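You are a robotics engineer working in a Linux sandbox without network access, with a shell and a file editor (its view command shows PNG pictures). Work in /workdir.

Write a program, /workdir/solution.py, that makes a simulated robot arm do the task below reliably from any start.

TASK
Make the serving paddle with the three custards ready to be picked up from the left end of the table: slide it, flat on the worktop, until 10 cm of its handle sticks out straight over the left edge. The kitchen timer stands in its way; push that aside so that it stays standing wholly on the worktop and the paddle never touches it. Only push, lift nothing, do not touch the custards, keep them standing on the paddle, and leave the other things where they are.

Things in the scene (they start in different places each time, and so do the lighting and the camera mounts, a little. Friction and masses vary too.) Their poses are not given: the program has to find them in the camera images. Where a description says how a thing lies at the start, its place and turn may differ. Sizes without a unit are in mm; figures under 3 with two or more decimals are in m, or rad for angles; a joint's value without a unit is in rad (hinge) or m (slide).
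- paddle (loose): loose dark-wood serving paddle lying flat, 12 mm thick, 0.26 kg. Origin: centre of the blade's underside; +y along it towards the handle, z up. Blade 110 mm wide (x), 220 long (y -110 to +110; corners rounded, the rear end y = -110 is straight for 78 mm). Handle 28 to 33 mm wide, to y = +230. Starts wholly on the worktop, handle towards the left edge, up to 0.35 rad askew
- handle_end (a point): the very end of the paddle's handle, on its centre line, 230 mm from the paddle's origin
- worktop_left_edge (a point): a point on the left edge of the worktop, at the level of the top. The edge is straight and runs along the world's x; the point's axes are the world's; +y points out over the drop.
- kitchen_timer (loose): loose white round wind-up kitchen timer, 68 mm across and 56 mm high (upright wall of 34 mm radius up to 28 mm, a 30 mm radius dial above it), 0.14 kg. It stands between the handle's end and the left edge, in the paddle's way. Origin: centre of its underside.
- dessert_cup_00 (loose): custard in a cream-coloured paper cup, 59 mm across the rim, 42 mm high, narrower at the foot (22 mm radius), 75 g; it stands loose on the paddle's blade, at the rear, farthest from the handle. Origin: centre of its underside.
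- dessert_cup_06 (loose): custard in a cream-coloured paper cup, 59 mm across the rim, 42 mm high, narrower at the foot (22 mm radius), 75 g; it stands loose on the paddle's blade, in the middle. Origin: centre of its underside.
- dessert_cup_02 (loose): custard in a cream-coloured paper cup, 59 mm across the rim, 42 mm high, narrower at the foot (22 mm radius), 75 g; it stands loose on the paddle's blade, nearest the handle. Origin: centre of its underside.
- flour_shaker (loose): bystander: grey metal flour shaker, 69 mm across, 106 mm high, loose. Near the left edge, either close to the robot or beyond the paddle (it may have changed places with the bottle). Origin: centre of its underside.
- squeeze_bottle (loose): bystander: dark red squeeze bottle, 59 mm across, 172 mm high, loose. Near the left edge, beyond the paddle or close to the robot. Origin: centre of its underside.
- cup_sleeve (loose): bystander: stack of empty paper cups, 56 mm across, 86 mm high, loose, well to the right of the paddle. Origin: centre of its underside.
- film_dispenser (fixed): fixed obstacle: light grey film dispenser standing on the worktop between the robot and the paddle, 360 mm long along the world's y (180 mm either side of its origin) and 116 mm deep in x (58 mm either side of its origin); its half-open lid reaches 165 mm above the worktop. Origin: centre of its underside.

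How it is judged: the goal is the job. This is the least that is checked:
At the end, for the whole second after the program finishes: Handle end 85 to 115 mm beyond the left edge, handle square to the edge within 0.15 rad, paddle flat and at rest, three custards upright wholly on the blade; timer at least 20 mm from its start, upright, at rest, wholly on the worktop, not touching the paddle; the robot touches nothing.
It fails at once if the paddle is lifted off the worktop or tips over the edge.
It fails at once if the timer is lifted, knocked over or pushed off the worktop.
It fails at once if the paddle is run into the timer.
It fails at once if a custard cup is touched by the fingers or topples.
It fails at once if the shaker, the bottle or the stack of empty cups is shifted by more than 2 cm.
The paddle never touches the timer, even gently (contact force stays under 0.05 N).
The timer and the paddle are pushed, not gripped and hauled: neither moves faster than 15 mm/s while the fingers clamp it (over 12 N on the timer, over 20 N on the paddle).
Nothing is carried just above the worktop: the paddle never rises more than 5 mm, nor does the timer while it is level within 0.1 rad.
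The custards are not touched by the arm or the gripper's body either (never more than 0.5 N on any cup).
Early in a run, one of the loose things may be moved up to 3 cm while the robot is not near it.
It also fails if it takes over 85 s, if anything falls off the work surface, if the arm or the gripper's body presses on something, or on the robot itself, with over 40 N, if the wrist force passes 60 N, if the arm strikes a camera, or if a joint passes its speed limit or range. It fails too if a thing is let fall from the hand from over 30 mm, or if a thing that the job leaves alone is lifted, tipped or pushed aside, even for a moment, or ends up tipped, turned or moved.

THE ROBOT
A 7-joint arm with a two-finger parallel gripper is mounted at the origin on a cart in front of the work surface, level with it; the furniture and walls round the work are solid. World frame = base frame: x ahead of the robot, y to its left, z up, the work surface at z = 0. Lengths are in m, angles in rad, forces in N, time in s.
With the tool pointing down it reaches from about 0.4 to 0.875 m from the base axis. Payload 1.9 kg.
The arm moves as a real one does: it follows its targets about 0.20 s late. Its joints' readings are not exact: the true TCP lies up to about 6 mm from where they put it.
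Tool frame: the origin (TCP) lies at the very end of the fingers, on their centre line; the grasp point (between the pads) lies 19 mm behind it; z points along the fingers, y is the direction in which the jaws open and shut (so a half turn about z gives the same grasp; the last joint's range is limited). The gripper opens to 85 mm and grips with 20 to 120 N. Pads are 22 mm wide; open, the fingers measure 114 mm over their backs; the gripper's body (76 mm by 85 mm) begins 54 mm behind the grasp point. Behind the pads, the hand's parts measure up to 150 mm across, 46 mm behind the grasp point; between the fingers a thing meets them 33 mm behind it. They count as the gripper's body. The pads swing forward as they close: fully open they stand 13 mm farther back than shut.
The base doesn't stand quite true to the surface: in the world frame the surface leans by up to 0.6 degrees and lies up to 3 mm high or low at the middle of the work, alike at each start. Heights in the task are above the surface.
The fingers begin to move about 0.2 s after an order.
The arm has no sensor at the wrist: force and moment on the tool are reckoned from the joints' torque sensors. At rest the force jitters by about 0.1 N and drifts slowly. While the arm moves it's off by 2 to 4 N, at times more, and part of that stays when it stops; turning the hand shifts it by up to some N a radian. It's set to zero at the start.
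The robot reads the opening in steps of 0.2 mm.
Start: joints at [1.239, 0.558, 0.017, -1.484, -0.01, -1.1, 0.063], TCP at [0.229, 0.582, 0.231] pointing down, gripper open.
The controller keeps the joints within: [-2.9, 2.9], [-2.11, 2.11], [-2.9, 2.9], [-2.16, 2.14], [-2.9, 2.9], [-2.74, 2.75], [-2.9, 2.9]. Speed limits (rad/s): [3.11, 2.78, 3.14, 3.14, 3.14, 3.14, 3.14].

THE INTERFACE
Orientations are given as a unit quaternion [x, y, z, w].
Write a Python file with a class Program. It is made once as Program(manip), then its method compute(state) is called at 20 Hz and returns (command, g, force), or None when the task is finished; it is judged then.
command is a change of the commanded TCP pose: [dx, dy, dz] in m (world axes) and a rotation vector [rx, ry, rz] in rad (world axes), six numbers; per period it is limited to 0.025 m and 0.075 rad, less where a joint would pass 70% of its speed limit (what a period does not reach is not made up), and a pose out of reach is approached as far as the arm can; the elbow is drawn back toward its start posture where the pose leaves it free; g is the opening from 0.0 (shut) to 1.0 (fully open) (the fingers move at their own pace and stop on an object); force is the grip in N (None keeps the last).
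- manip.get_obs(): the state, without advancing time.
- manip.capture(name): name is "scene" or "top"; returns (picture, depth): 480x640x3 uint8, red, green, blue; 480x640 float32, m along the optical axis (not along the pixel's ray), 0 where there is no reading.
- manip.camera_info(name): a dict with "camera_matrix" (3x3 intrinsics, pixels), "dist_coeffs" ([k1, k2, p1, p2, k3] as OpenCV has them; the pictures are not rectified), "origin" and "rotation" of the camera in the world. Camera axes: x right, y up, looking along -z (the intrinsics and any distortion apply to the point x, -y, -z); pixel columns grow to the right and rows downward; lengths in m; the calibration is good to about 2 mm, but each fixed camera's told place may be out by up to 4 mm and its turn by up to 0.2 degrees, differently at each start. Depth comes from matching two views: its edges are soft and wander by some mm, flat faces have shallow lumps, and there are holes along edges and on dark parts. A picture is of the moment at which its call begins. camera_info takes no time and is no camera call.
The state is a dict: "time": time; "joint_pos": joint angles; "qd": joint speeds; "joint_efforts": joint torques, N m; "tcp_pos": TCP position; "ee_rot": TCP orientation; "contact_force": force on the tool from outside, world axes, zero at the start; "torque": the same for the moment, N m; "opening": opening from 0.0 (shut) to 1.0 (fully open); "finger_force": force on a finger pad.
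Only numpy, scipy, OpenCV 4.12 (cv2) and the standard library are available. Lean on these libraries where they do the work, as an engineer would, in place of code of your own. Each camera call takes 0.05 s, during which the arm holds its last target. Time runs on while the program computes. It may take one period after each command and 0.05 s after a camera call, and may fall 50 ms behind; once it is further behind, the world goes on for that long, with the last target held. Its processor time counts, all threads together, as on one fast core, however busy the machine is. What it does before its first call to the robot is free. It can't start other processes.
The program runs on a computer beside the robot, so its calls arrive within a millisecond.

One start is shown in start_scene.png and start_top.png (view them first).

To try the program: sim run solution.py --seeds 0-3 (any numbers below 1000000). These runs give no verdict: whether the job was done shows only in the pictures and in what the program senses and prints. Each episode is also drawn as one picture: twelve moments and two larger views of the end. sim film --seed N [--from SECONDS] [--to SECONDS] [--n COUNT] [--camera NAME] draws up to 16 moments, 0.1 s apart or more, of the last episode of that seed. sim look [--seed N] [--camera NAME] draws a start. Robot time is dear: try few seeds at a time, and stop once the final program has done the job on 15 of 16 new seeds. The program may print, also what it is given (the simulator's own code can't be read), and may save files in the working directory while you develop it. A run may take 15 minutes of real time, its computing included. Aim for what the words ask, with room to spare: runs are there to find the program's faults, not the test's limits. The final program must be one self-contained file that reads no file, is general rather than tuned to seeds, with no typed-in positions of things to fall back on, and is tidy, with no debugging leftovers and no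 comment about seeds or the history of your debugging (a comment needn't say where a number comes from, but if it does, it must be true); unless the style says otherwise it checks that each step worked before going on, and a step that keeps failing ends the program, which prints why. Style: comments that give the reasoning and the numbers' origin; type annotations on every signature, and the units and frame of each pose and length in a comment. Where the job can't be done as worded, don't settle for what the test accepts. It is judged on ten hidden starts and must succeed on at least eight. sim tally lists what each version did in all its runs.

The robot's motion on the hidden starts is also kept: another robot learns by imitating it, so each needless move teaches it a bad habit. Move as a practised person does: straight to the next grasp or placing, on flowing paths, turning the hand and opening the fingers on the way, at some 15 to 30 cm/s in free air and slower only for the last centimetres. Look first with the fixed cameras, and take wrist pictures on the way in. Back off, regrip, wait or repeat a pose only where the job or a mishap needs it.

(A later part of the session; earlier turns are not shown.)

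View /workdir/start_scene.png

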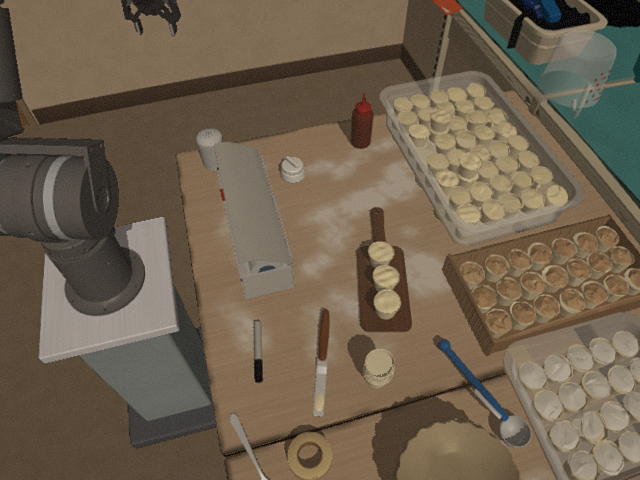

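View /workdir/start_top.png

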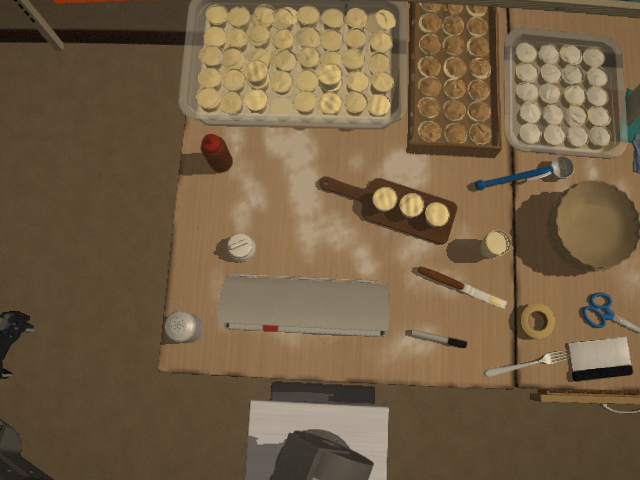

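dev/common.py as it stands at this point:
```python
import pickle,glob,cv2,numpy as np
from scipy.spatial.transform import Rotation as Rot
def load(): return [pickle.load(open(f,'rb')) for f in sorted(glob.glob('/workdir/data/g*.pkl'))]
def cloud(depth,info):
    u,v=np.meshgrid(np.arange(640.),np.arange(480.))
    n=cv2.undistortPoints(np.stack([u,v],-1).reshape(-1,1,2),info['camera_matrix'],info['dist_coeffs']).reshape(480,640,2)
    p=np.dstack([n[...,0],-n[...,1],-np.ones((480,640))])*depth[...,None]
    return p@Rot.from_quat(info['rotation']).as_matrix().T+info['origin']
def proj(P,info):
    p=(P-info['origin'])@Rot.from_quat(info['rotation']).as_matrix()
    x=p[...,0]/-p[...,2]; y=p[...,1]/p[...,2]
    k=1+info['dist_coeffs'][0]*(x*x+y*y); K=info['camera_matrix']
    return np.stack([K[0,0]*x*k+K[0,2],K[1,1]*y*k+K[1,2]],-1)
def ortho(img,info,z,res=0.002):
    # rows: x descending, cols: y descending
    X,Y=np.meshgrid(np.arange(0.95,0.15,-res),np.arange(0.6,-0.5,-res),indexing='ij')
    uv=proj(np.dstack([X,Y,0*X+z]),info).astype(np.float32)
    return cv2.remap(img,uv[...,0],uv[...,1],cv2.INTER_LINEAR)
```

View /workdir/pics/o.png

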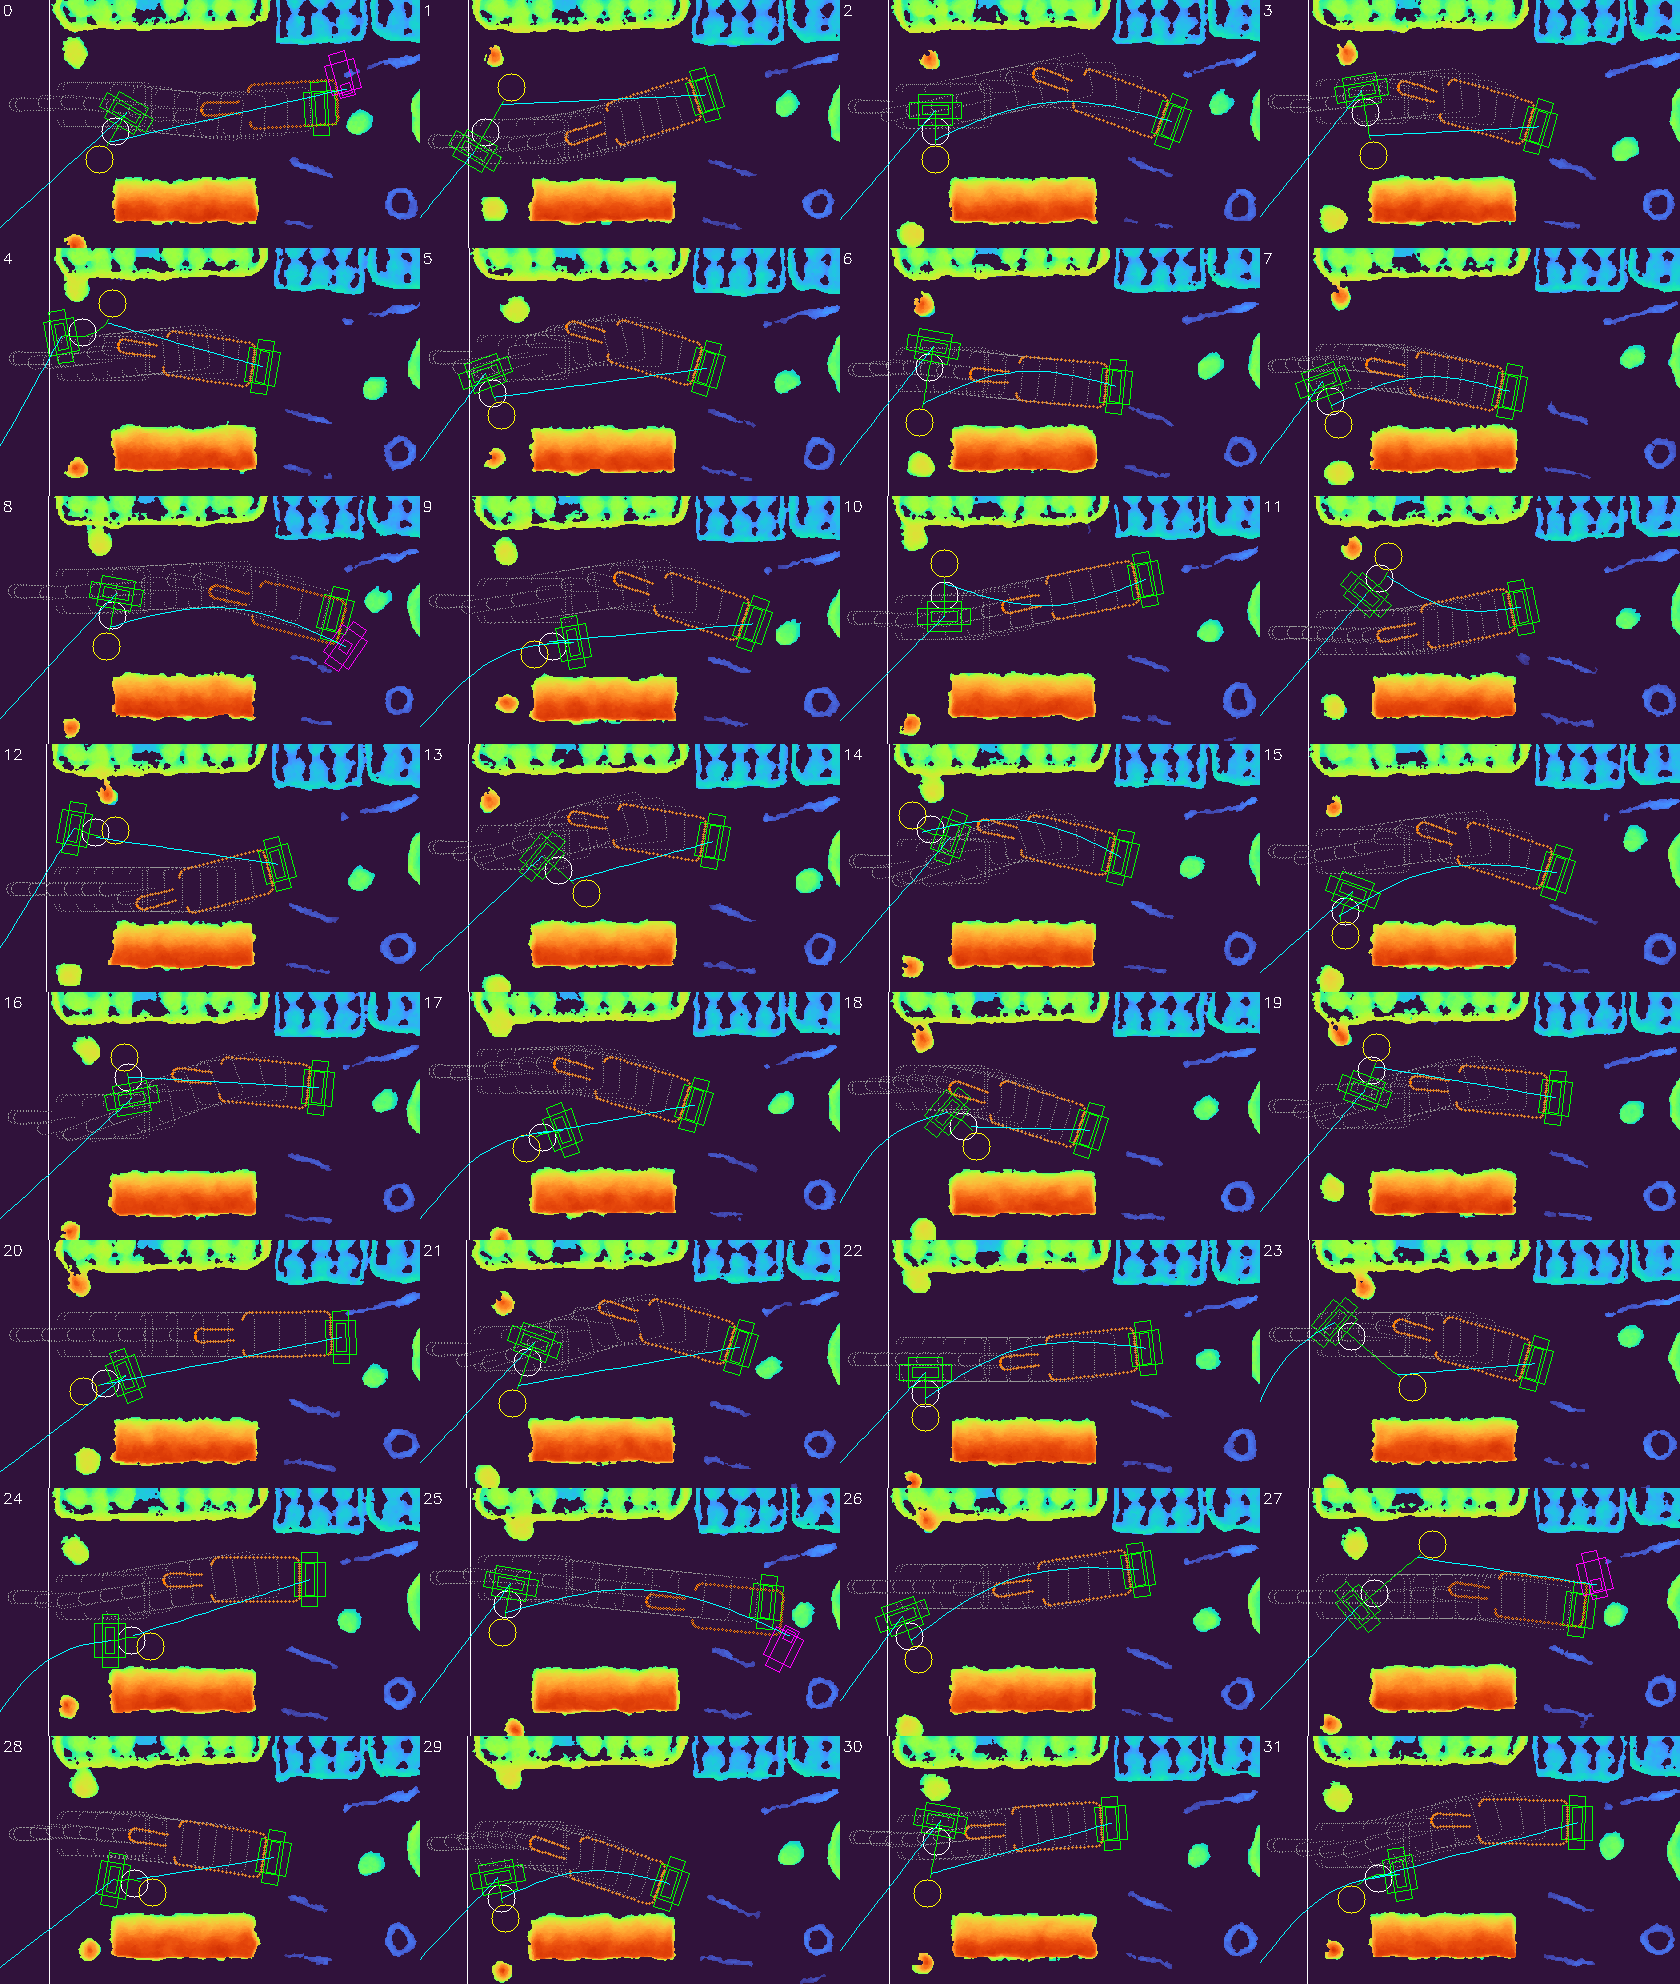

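```bash
cd /workdir; sim run dev/logged.py --seeds 2; ls pics
```

```text
seed 2: ran (18.79 s, 0.34 s of it while the program computed)
  peaks (forces smoothed over 0.04 s; joint_speed as a share of its limit): {'wrist_N': 20.87, 'joint_speed': 0.37}
  printed:
    0.07 plan_timer [ 0.5919 -0.0655 -0.2858] [0.5917 0.238 ] -> [0.4933 0.2206] turn [1.7453 1.7453]
    2.48 refresh ('scene', ({'paddle', 'timer'}, {'timer'}), array([ 0.5919, -0.0655, -0.2858]), array([0.6052, 0.2485]))
    2.48 plan_timer [ 0.5919 -0.0655 -0.2858] [0.6052 0.2485] -> [0.4863 0.2951] turn [0.8727 1.5227]
    3.04 refresh ('scene', ({'paddle', 'timer'}, set()), array([ 0.5919, -0.0655, -0.2858]), array([0.6052, 0.2485]))
    6.64 refresh ('scene', ({'paddle', 'timer'}, {'timer'}), array([ 0.5919, -0.0655, -0.2858]), array([0.4998, 0.3041]))
    8.64 refresh ('top', ({'paddle', 'timer'}, {'timer'}), array([ 0.5919, -0.0655, -0.2858]), array([0.4908, 0.3011]))
    9.09 refresh ('scene', ({'paddle', 'timer'}, set()), array([ 0.5919, -0.0655, -0.2858]), array([0.4908, 0.3011]))
    12.64 slip [-0.0043  0.0029] -0.010
    13.24 slip [-0.0022  0.0024] 0.007
    13.79 slip [-0.0021  0.003 ] 0.005
    14.34 slip [-0.0016  0.0029] 0.006
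    14.89 slip [-0.0012  0.0034] 0.006
    15.44 slip [-0.0016  0.0046] 0.005
    15.99 slip [-0.0013  0.0045] 0.008
    Handle 99 mm over the edge, +0.009 rad off square; timer moved 119 mm, 46 mm inside the edge.
    /workdir/data/r_19340376.pkl
seed 2 drawn, picture: /workdir/pics/film_33_2.png
1 run
d.png
film_33_2.png
o.png
```

View /workdir/pics/film_33_2.png

```bash
cd /workdir; cat > dev/r1.py <<'E'
import sys
from common import *
np.set_printoptions(precision=4,suppress=True,linewidth=200)
L=pickle.load(open(sys.argv[1],'rb'))
a,b,k=float(sys.argv[2]),float(sys.argv[3]),int(sys.argv[4])
for st,h,p,r,dt in L['rows'][::k]:
    if a<=st['time']<=b: print('%.2f'%st['time'],h[[0,1,2,3]],(st['tcp_pos']-p)*1000,st['contact_force'].round(1),'%.2f %.0fms'%(st['opening'],dt*1000),st['joint_pos'][6].round(2))
E
python3 dev/r1.py data/r_19340376.pkl 0 20 4; python3 dev/r1.py data/r_19340376.pkl 10.5 12.2 1
```

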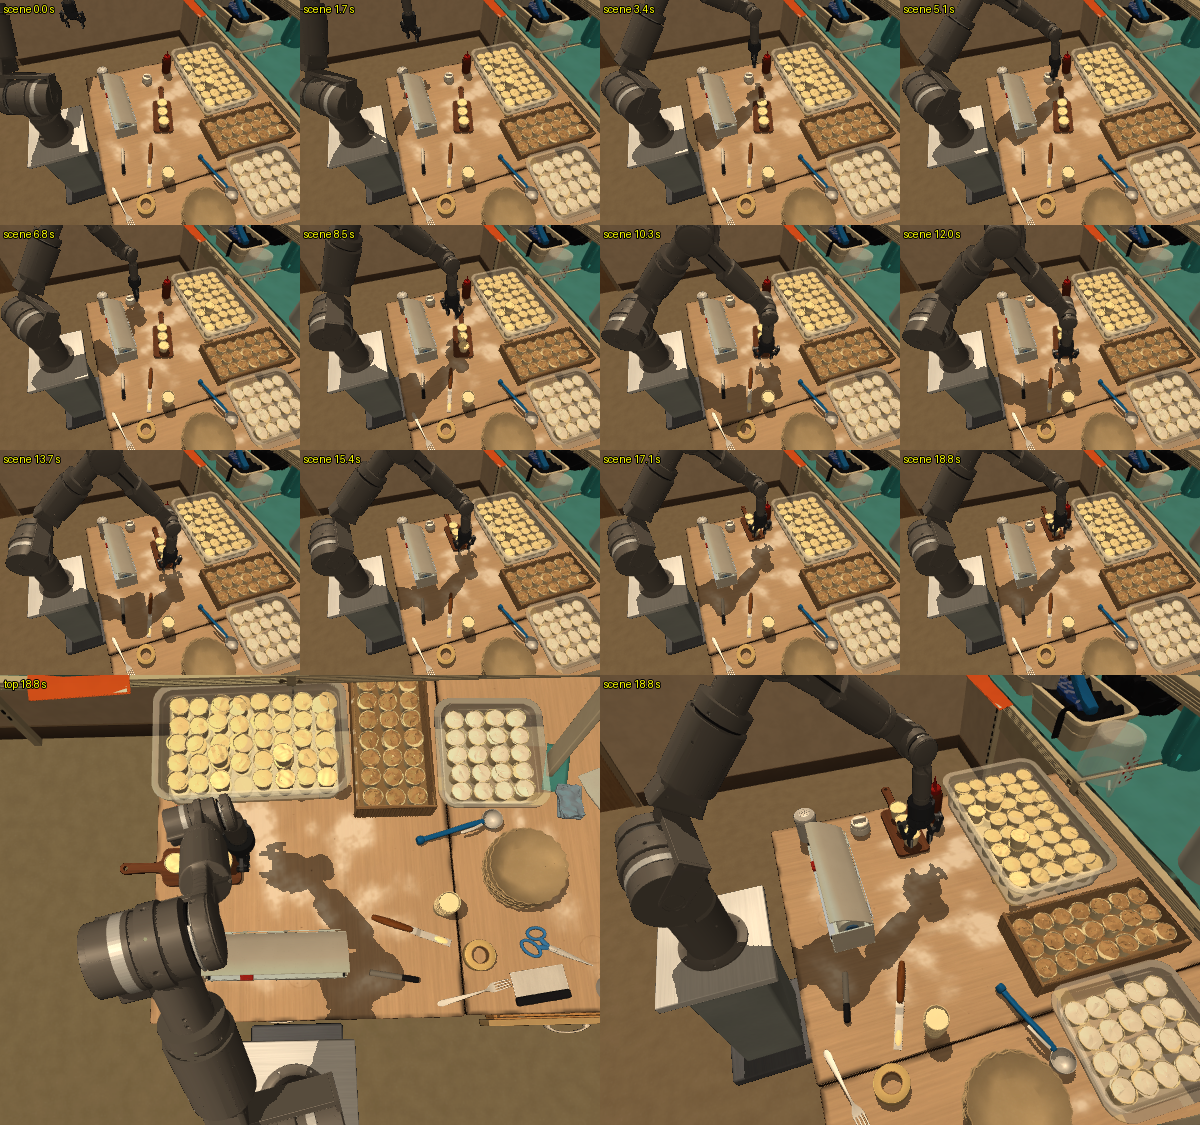

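```text
0.07 [ 0.2293  0.5808 -0.3764  0.2304] [-0.6743  0.5412 -7.1775] [-0.   0.1  0. ] 1.00 468ms 0.06
0.58 [ 0.2463  0.5672 -0.4181  0.23  ] [-17.9866  13.0111  -5.8068] [-0.3  0.3 -0.4] 1.00 0ms 0.06
0.78 [ 0.2812  0.5391 -0.5039  0.2277] [-38.5875  34.3989   4.4552] [-2.3 -0.6 -0.6] 0.98 0ms 0.06
0.98 [ 0.3247  0.5043 -0.6105  0.2225] [-48.9774  42.1883   8.455 ] [-0.4  0.1  0.7] 0.94 0ms 0.06
1.18 [ 0.3679  0.4696 -0.7166  0.2152] [-50.1939  42.6999  10.7598] [-1.8 -0.3  0.1] 0.88 0ms 0.06
1.38 [ 0.4109  0.4351 -0.8222  0.206 ] [-49.9869  43.0016  16.7624] [ 0.1  0.7 -0.4] 0.82 0ms 0.06
1.58 [ 0.4536  0.4008 -0.927   0.1947] [-49.7979  42.6278  20.163 ] [-1.5 -0.8  0.7] 0.76 0ms 0.06
1.78 [ 0.4959  0.3668 -1.0308  0.1811] [-52.7749  38.5254  19.7108] [-1.5  0.3 -0.3] 0.70 1ms 0.07
1.98 [ 0.5376  0.3334 -1.1331  0.1647] [-53.3896  37.2559  22.3771] [-0.2 -0.5 -0. ] 0.64 0ms 0.07
2.18 [ 0.5781  0.3009 -1.2326  0.1442] [-52.4447  36.4725  27.3233] [-1.7 -0.8  1. ] 0.59 0ms 0.09
2.38 [ 0.6141  0.272  -1.3209  0.1185] [-47.7583  32.5961  33.5644] [-1.  -1.1  0.8] 0.53 0ms 0.1
2.69 [ 0.6241  0.2603 -1.4439  0.1142] [-9.4331  2.4982  4.2973] [-0.9 -2.3  1.5] 0.46 0ms 0.13
2.89 [ 0.6301  0.2479 -1.6639  0.1119] [-8.643  16.4447  3.7096] [-2.4 -0.6 -1.1] 0.46 0ms 0.21
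3.14 [ 0.6368  0.234  -1.9114  0.1068] [-6.8501 17.2045  6.6509] [-0.6 -0.2 -0.4] 0.44 0ms 0.4
3.34 [ 0.6428  0.2216 -2.1314  0.1003] [-7.5247 19.2762  9.437 ] [-0.6 -0.2  0.7] 0.44 0ms 0.56
3.54 [ 0.6465  0.2139 -2.2689  0.0871] [-5.8562 14.0004 16.2568] [-2.1 -0.6  0.8] 0.43 0ms 0.74
3.74 [ 0.6465  0.2139 -2.2689  0.0711] [-1.4839  4.3109 21.1871] [-3.2 -0.2  1.1] 0.42 0ms 0.86
3.94 [ 0.6465  0.2139 -2.2689  0.0551] [ 4.1882  2.7373 24.399 ] [-1.6 -0.4  1.5] 0.42 0ms 0.9
4.14 [ 0.6465  0.2139 -2.2689  0.0391] [ 1.304   1.5896 21.2649] [-1.6 -1.8  1.8] 0.42 0ms 0.91
4.34 [ 0.6465  0.2139 -2.2689  0.0231] [ 0.6552  0.6908 20.5354] [-0.1 -0.6  1.4] 0.42 0ms 0.93
4.54 [ 0.6447  0.2154 -2.2689  0.0122] [ 2.1417 -1.0554 15.2243] [-1.8 -0.5  2.9] 0.42 0ms 0.93
4.74 [ 0.6387  0.2204 -2.2688  0.012 ] [ 5.9833 -5.2516  2.9509] [-0.2 -1.2  0.8] 0.42 0ms 0.95
4.94 [ 0.6331  0.226  -2.2488  0.012 ] [ 6.1471 -8.9259 -2.3938] [-0.4 -1.8  0.8] 0.42 0ms 0.96
5.14 [ 0.6272  0.2328 -2.2048  0.012 ] [  7.7811 -11.4121  -0.9217] [-0.6 -2.7 -0.4] 0.42 0ms 0.97
5.34 [ 0.6148  0.2453 -2.1184  0.012 ] [ 13.8669 -14.4655   0.5254] [-1.3 -2.5  0.2] 0.42 0ms 0.95
5.54 [ 0.6012  0.2567 -2.031   0.012 ] [ 16.1194 -13.638    0.645 ] [-1.4 -2.  -0. ] 0.42 0ms 0.92
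5.74 [ 0.5866  0.267  -1.9437  0.012 ] [ 17.4238 -12.0678   0.8643] [-0.2 -2.7  0.1] 0.42 0ms 0.87
5.94 [ 0.5712  0.2759 -1.8563  0.012 ] [ 18.5523 -10.6643   0.8756] [-0.3 -1.1  0.5] 0.42 0ms 0.83
6.14 [ 0.5551  0.2835 -1.769   0.012 ] [19.5099 -9.1052  0.898 ] [ 0.8 -2.2  0.4] 0.42 0ms 0.78
6.34 [ 0.5384  0.2896 -1.6816  0.012 ] [20.2502 -7.4035  0.8948] [ 0.7 -2.4 -0.1] 0.42 1ms 0.73
6.54 [ 0.5264  0.2931 -1.6205  0.012 ] [15.6193 -4.4199  0.9077] [ 0.5 -1.9  1.3] 0.42 0ms 0.68
6.79 [ 0.5326  0.2928 -1.6189  0.0185] [-4.4219  0.331  -5.2037] [ 1.3 -1.8 -1.2] 0.42 0ms 0.64
6.99 [ 0.5361  0.2927 -1.6189  0.05  ] [-10.2881  -0.1618 -34.0694] [-0.7 -1.7 -1.1] 0.42 0ms 0.63
7.19 [ 0.5362  0.2905 -1.6131  0.087 ] [ -4.2047   3.3264 -43.8304] [-2.3 -0.7 -0.7] 0.42 0ms 0.62
7.39 [ 0.5375  0.2557 -1.5178  0.1036] [ -2.7667  35.3376 -23.6912] [-0.6  0.6 -1.6] 0.42 0ms 0.6
7.59 [ 0.5394  0.2012 -1.369   0.1135] [ 2.977  66.3698 -9.3498] [0.1 0.5 0.4] 0.43 0ms 0.49
7.79 [ 0.5415  0.1458 -1.2174  0.1191] [ 2.0157 70.9159 -2.95  ] [-0.5  0.8 -1.7] 0.45 0ms 0.3
7.99 [ 0.5435  0.0901 -1.0651  0.1223] [ 2.1406 71.2024  0.7571] [-0.5 -0.2  0.1] 0.47 1ms 0.08
8.19 [ 0.5455  0.0343 -0.9127  0.1236] [ 2.399  71.0048  3.2231] [-0.2  0.1 -0.7] 0.49 0ms -0.15
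8.39 [ 0.5475 -0.0215 -0.7603  0.1232] [ 2.5843 70.6657  5.4284] [-0.  -0.3  0.2] 0.51 0ms -0.39
8.59 [ 0.5496 -0.0772 -0.608   0.1207] [ 2.7634 70.2244  8.1229] [ 0.5 -0.2 -0.7] 0.53 0ms -0.63
8.84 [ 0.5518 -0.1374 -0.4433  0.1142] [-0.487  66.8658 13.5824] [0.7 1.7 1.3] 0.55 0ms -0.9
9.04 [ 0.5533 -0.1807 -0.3248  0.1034] [-0.4848 58.0211 18.2383] [-0.7  0.7 -0.2] 0.56 1ms -1.12
9.29 [ 0.5538 -0.195  -0.2858  0.0843] [-0.8668 21.2643 25.2326] [ 0.2 -0.5  0.6] 0.58 0ms -1.32
9.49 [ 0.5538 -0.195  -0.2858  0.0683] [ 1.1878  8.1531 24.9399] [-0.5 -0.7  1.5] 0.59 0ms -1.39
9.69 [ 0.5538 -0.195  -0.2858  0.0523] [-0.4552 -1.5285 21.8309] [ 0.2 -0.4  0.9] 0.59 0ms -1.41
9.89 [ 0.5538 -0.195  -0.2858  0.0363] [ 0.6049 -1.3823 20.9501] [-0.3 -1.2 -0.8] 0.59 0ms -1.42
10.09 [ 0.5538 -0.195  -0.2858  0.0203] [ 1.3556 -0.289  20.7927] [ 1.  -0.7 -0.3] 0.59 0ms -1.42
10.29 [ 0.5538 -0.195  -0.2858  0.0089] [ 1.324  -0.0235 16.0626] [ 0.3 -0.9  0.5] 0.59 0ms -1.43
10.49 [ 0.5538 -0.195  -0.2858  0.0065] [-0.0513  0.4155  5.5732] [-0.6 -1.6 -0.3] 0.59 0ms -1.44
10.69 [ 0.5538 -0.195  -0.2858  0.0041] [-1.3044  0.7642  3.7811] [ 1.2 -0.5  0.9] 0.59 0ms -1.45
10.89 [ 0.5538 -0.195  -0.2858  0.0017] [-0.4782  0.4885  3.873 ] [ 0.4 -1.6  0.3] 0.59 1ms -1.46
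11.09 [ 0.5538 -0.195  -0.2858 -0.0007] [-0.0588  0.3704  3.8051] [ 0.8 -1.7  0.7] 0.59 0ms -1.47
11.29 [ 0.5538 -0.195  -0.2858 -0.0031] [0.1105 0.327  3.81  ] [ 0.5 -0.9  1.8] 0.59 0ms -1.48
11.49 [ 0.5538 -0.195  -0.2858 -0.0055] [0.1628 0.3103 3.8168] [-0.1 -1.8  1.4] 0.59 0ms -1.48
11.69 [ 0.5538 -0.195  -0.2858 -0.0079] [0.1919 0.2925 3.8204] [ 0.2 -1.7  1. ] 0.59 0ms -1.49
11.89 [ 0.5546 -0.1925 -0.2858 -0.0013] [-0.4715 -2.2897 -4.1395] [-4.1  2.3 20.5] 0.59 0ms -1.5
12.09 [ 0.5568 -0.1848 -0.2857 -0.0013] [-2.2312 -8.1039 -3.7605] [ 0.8 -2.   0.2] 0.59 1ms -1.5
12.29 [ 0.56   -0.1776 -0.2803 -0.0013] [-3.6631 -8.1045 -1.5284] [ 0.6 -1.8 -0.6] 0.59 0ms -1.5
12.49 [ 0.5643 -0.1703 -0.269  -0.0013] [-4.7111 -8.5237  0.4136] [-0.6 -3.2 -2.1] 0.59 0ms -1.5
12.74 [ 0.5762 -0.1548 -0.229  -0.0013] [ -9.5654 -14.3576   2.4967] [-0.7 -2.3 -1.2] 0.59 1ms -1.5
12.94 [ 0.5866 -0.1403 -0.1919 -0.0013] [-11.7076 -18.9298   3.7405] [-1.  -3.5  0.3] 0.59 0ms -1.5
13.14 [ 0.5964 -0.1255 -0.1546 -0.0013] [-12.4916 -19.7281   1.7899] [-2.1 -4.   2.4] 0.59 0ms -1.51
13.39 [ 0.6069 -0.1083 -0.1123 -0.0013] [-10.6211 -17.1925   0.8332] [-1.3 -3.9  1.6] 0.59 0ms -1.51
13.59 [ 0.6156 -0.0927 -0.0746 -0.0013] [-10.6412 -18.7678   0.7669] [-0.6 -3.  -0.4] 0.59 0ms -1.52
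13.79 [ 0.6237 -0.0769 -0.0369 -0.0013] [ -9.7436 -18.6873   0.6889] [ 0.6 -2.7 -1.3] 0.59 18ms -1.53
14.04 [ 0.6308 -0.0582 -0.0014 -0.0013] [ -7.8771 -19.9387   0.707 ] [-0.8 -2.  -1.9] 0.59 0ms -1.54
14.24 [ 0.6311 -0.0405  0.     -0.0013] [ -1.6332 -20.8446   0.6273] [ 0.2 -2.7 -0.9] 0.59 0ms -1.54
14.49 [ 0.6311 -0.0204  0.     -0.0013] [  1.116  -17.3767   0.577 ] [ 1.2 -2.3  0.1] 0.59 0ms -1.52
14.69 [ 0.6311 -0.0026  0.     -0.0013] [  0.4768 -20.6395   0.7585] [ 0.7 -3.1 -2.1] 0.59 0ms -1.5
14.89 [ 0.6311  0.0152  0.     -0.0013] [ -0.2121 -20.8039   0.8133] [ 0.9 -2.5 -0.1] 0.59 24ms -1.48
15.14 [ 0.6311  0.0352  0.     -0.0013] [  0.5705 -21.5568   0.7587] [-0.9 -3.2  0.7] 0.59 0ms -1.45
15.34 [ 0.6311  0.0529  0.     -0.0013] [  0.4205 -21.0983   0.7103] [ 1.  -1.9  0. ] 0.59 1ms -1.43
15.59 [ 0.6311  0.0727  0.     -0.0013] [  0.2637 -19.5266   0.6769] [-0.6 -1.9  0. ] 0.59 0ms -1.4
15.79 [ 0.6311  0.0901  0.     -0.0013] [  0.2182 -21.099    0.677 ] [-1.2 -1.7 -1.4] 0.59 0ms -1.38
15.99 [ 0.6311  0.1076  0.     -0.0013] [  0.2243 -20.6522   0.6948] [ 0.  -2.4  0.7] 0.59 24ms -1.36
16.24 [ 0.6311  0.1249  0.     -0.0013] [  0.2135 -18.8564   0.7765] [ 1.3 -3.6 -2.1] 0.59 0ms -1.33
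16.44 [ 0.6311  0.1254  0.     -0.0007] [ 0.2697 -3.7573  0.2504] [ 1.2 -1.  -0.8] 0.59 1ms -1.31
16.64 [0.6311 0.116  0.     0.0133] [ -0.2748   9.0541 -13.4852] [ 0.9 -1.1 -0.3] 0.59 0ms -1.31
16.84 [0.6311 0.116  0.     0.0462] [ -2.2845   6.2808 -37.9671] [-0.1 -0.2 -2.3] 0.59 0ms -1.31
17.04 [0.6311 0.116  0.     0.0586] [ -0.0608   2.3799 -18.247 ] [-0.7 -0.8 -1.6] 0.59 0ms -1.32
17.24 [0.6311 0.116  0.     0.0587] [ 0.9671  0.4413 -1.2528] [ 0.  -0.1 -1.5] 0.59 0ms -1.32
10.54 [ 0.5538 -0.195  -0.2858  0.0059] [-0.3944  0.5262  4.6117] [-0.2 -1.2  0.5] 0.59 0ms -1.44
10.59 [ 0.5538 -0.195  -0.2858  0.0053] [-0.6985  0.6112  4.1261] [ 0.1 -1.4  0.6] 0.59 0ms -1.44
10.64 [ 0.5538 -0.195  -0.2858  0.0047] [-0.9827  0.6837  3.9108] [ 0.5 -1.1  0.5] 0.59 0ms -1.45
10.69 [ 0.5538 -0.195  -0.2858  0.0041] [-1.3044  0.7642  3.7811] [ 1.2 -0.5  0.9] 0.59 0ms -1.45
10.74 [ 0.5538 -0.195  -0.2858  0.0035] [-1.6796  0.8647  3.6392] [ 1.2 -0.8  0.4] 0.59 0ms -1.45
10.79 [ 0.5538 -0.195  -0.2858  0.0029] [-1.6092  0.8314  3.6388] [ 0.5 -0.9  0.7] 0.59 0ms -1.45
10.84 [ 0.5538 -0.195  -0.2858  0.0023] [-0.9548  0.6179  3.7822] [ 0.3 -1.7  0.6] 0.59 0ms -1.46
10.89 [ 0.5538 -0.195  -0.2858  0.0017] [-0.4782  0.4885  3.873 ] [ 0.4 -1.6  0.3] 0.59 1ms -1.46
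10.94 [ 0.5538 -0.195  -0.2858  0.0011] [-0.2794  0.4195  3.8729] [ 0.4 -1.8  0. ] 0.59 1ms -1.46
10.99 [ 0.5538 -0.195  -0.2858  0.0005] [-0.1821  0.3982  3.8483] [ 0.6 -2.2  0.3] 0.59 0ms -1.46
11.04 [ 0.5538 -0.195  -0.2858 -0.0001] [-0.1156  0.3808  3.8228] [ 0.4 -2.   0.2] 0.59 0ms -1.47
11.09 [ 0.5538 -0.195  -0.2858 -0.0007] [-0.0588  0.3704  3.8051] [ 0.8 -1.7  0.7] 0.59 0ms -1.47
11.14 [ 0.5538 -0.195  -0.2858 -0.0013] [-0.0055  0.345   3.7996] [ 0.4 -1.3  0.7] 0.59 0ms -1.47
11.19 [ 0.5538 -0.195  -0.2858 -0.0019] [0.0325 0.3369 3.7995] [ 0.4 -1.4  1. ] 0.59 0ms -1.47
11.24 [ 0.5538 -0.195  -0.2858 -0.0025] [0.081  0.3181 3.8085] [ 0.1 -1.2  1.4] 0.59 0ms -1.47
11.29 [ 0.5538 -0.195  -0.2858 -0.0031] [0.1105 0.327  3.81  ] [ 0.5 -0.9  1.8] 0.59 0ms -1.48
11.34 [ 0.5538 -0.195  -0.2858 -0.0037] [0.1266 0.3109 3.8113] [ 0.4 -1.6  1.5] 0.59 1ms -1.48
11.39 [ 0.5538 -0.195  -0.2858 -0.0043] [0.1437 0.3134 3.8157] [-0.2 -1.4  1.6] 0.59 0ms -1.48
11.44 [ 0.5538 -0.195  -0.2858 -0.0049] [0.1623 0.3068 3.8203] [-0.5 -1.6  1.5] 0.59 0ms -1.48
11.49 [ 0.5538 -0.195  -0.2858 -0.0055] [0.1628 0.3103 3.8168] [-0.1 -1.8  1.4] 0.59 0ms -1.48
11.54 [ 0.5538 -0.195  -0.2858 -0.0061] [0.1756 0.2941 3.8234] [-0.2 -1.7  1.3] 0.59 0ms -1.49
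11.59 [ 0.5538 -0.195  -0.2858 -0.0067] [0.1798 0.2947 3.8196] [-0.1 -1.   0.8] 0.59 0ms -1.49
11.64 [ 0.5538 -0.195  -0.2858 -0.0073] [0.1806 0.2902 3.8185] [-0.1 -1.   0.8] 0.59 0ms -1.49
11.69 [ 0.5538 -0.195  -0.2858 -0.0079] [0.1919 0.2925 3.8204] [ 0.2 -1.7  1. ] 0.59 0ms -1.49
11.74 [ 0.5538 -0.195  -0.2858 -0.0085] [0.1889 0.3021 3.8173] [ 0.4 -1.2  1.2] 0.59 0ms -1.49
11.79 [ 0.5538 -0.195  -0.2858 -0.0013] [ 0.1855  0.2909 -3.9976] [ 0.6 -0.8  7.8] 0.59 0ms -1.5
11.84 [ 0.5541 -0.1942 -0.2858 -0.0013] [-0.0129 -0.6023 -4.1813] [-3.2  2.8 26.5] 0.59 1ms -1.5
11.89 [ 0.5546 -0.1925 -0.2858 -0.0013] [-0.4715 -2.2897 -4.1395] [-4.1  2.3 20.5] 0.59 0ms -1.5
11.94 [ 0.5551 -0.1906 -0.2858 -0.0013] [-1.0459 -4.172  -4.0873] [-3.   0.1 14.1] 0.59 0ms -1.5
11.99 [ 0.5557 -0.1887 -0.2858 -0.0013] [-1.5929 -6.0362 -4.0253] [-2.5 -2.7  7.1] 0.59 0ms -1.5
12.04 [ 0.5563 -0.1868 -0.2858 -0.0013] [-1.8942 -7.5214 -3.9117] [ 1.1 -1.9  1.4] 0.59 0ms -1.5
12.09 [ 0.5568 -0.1848 -0.2857 -0.0013] [-2.2312 -8.1039 -3.7605] [ 0.8 -2.   0.2] 0.59 1ms -1.5
12.14 [ 0.5575 -0.183  -0.2854 -0.0013] [-2.8398 -8.1857 -3.5892] [ 0.2 -1.2 -0.7] 0.59 0ms -1.5
12.19 [ 0.5582 -0.1811 -0.2844 -0.0013] [-3.2201 -8.1639 -3.1067] [ 0.5 -1.5 -0.3] 0.59 0ms -1.5
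```

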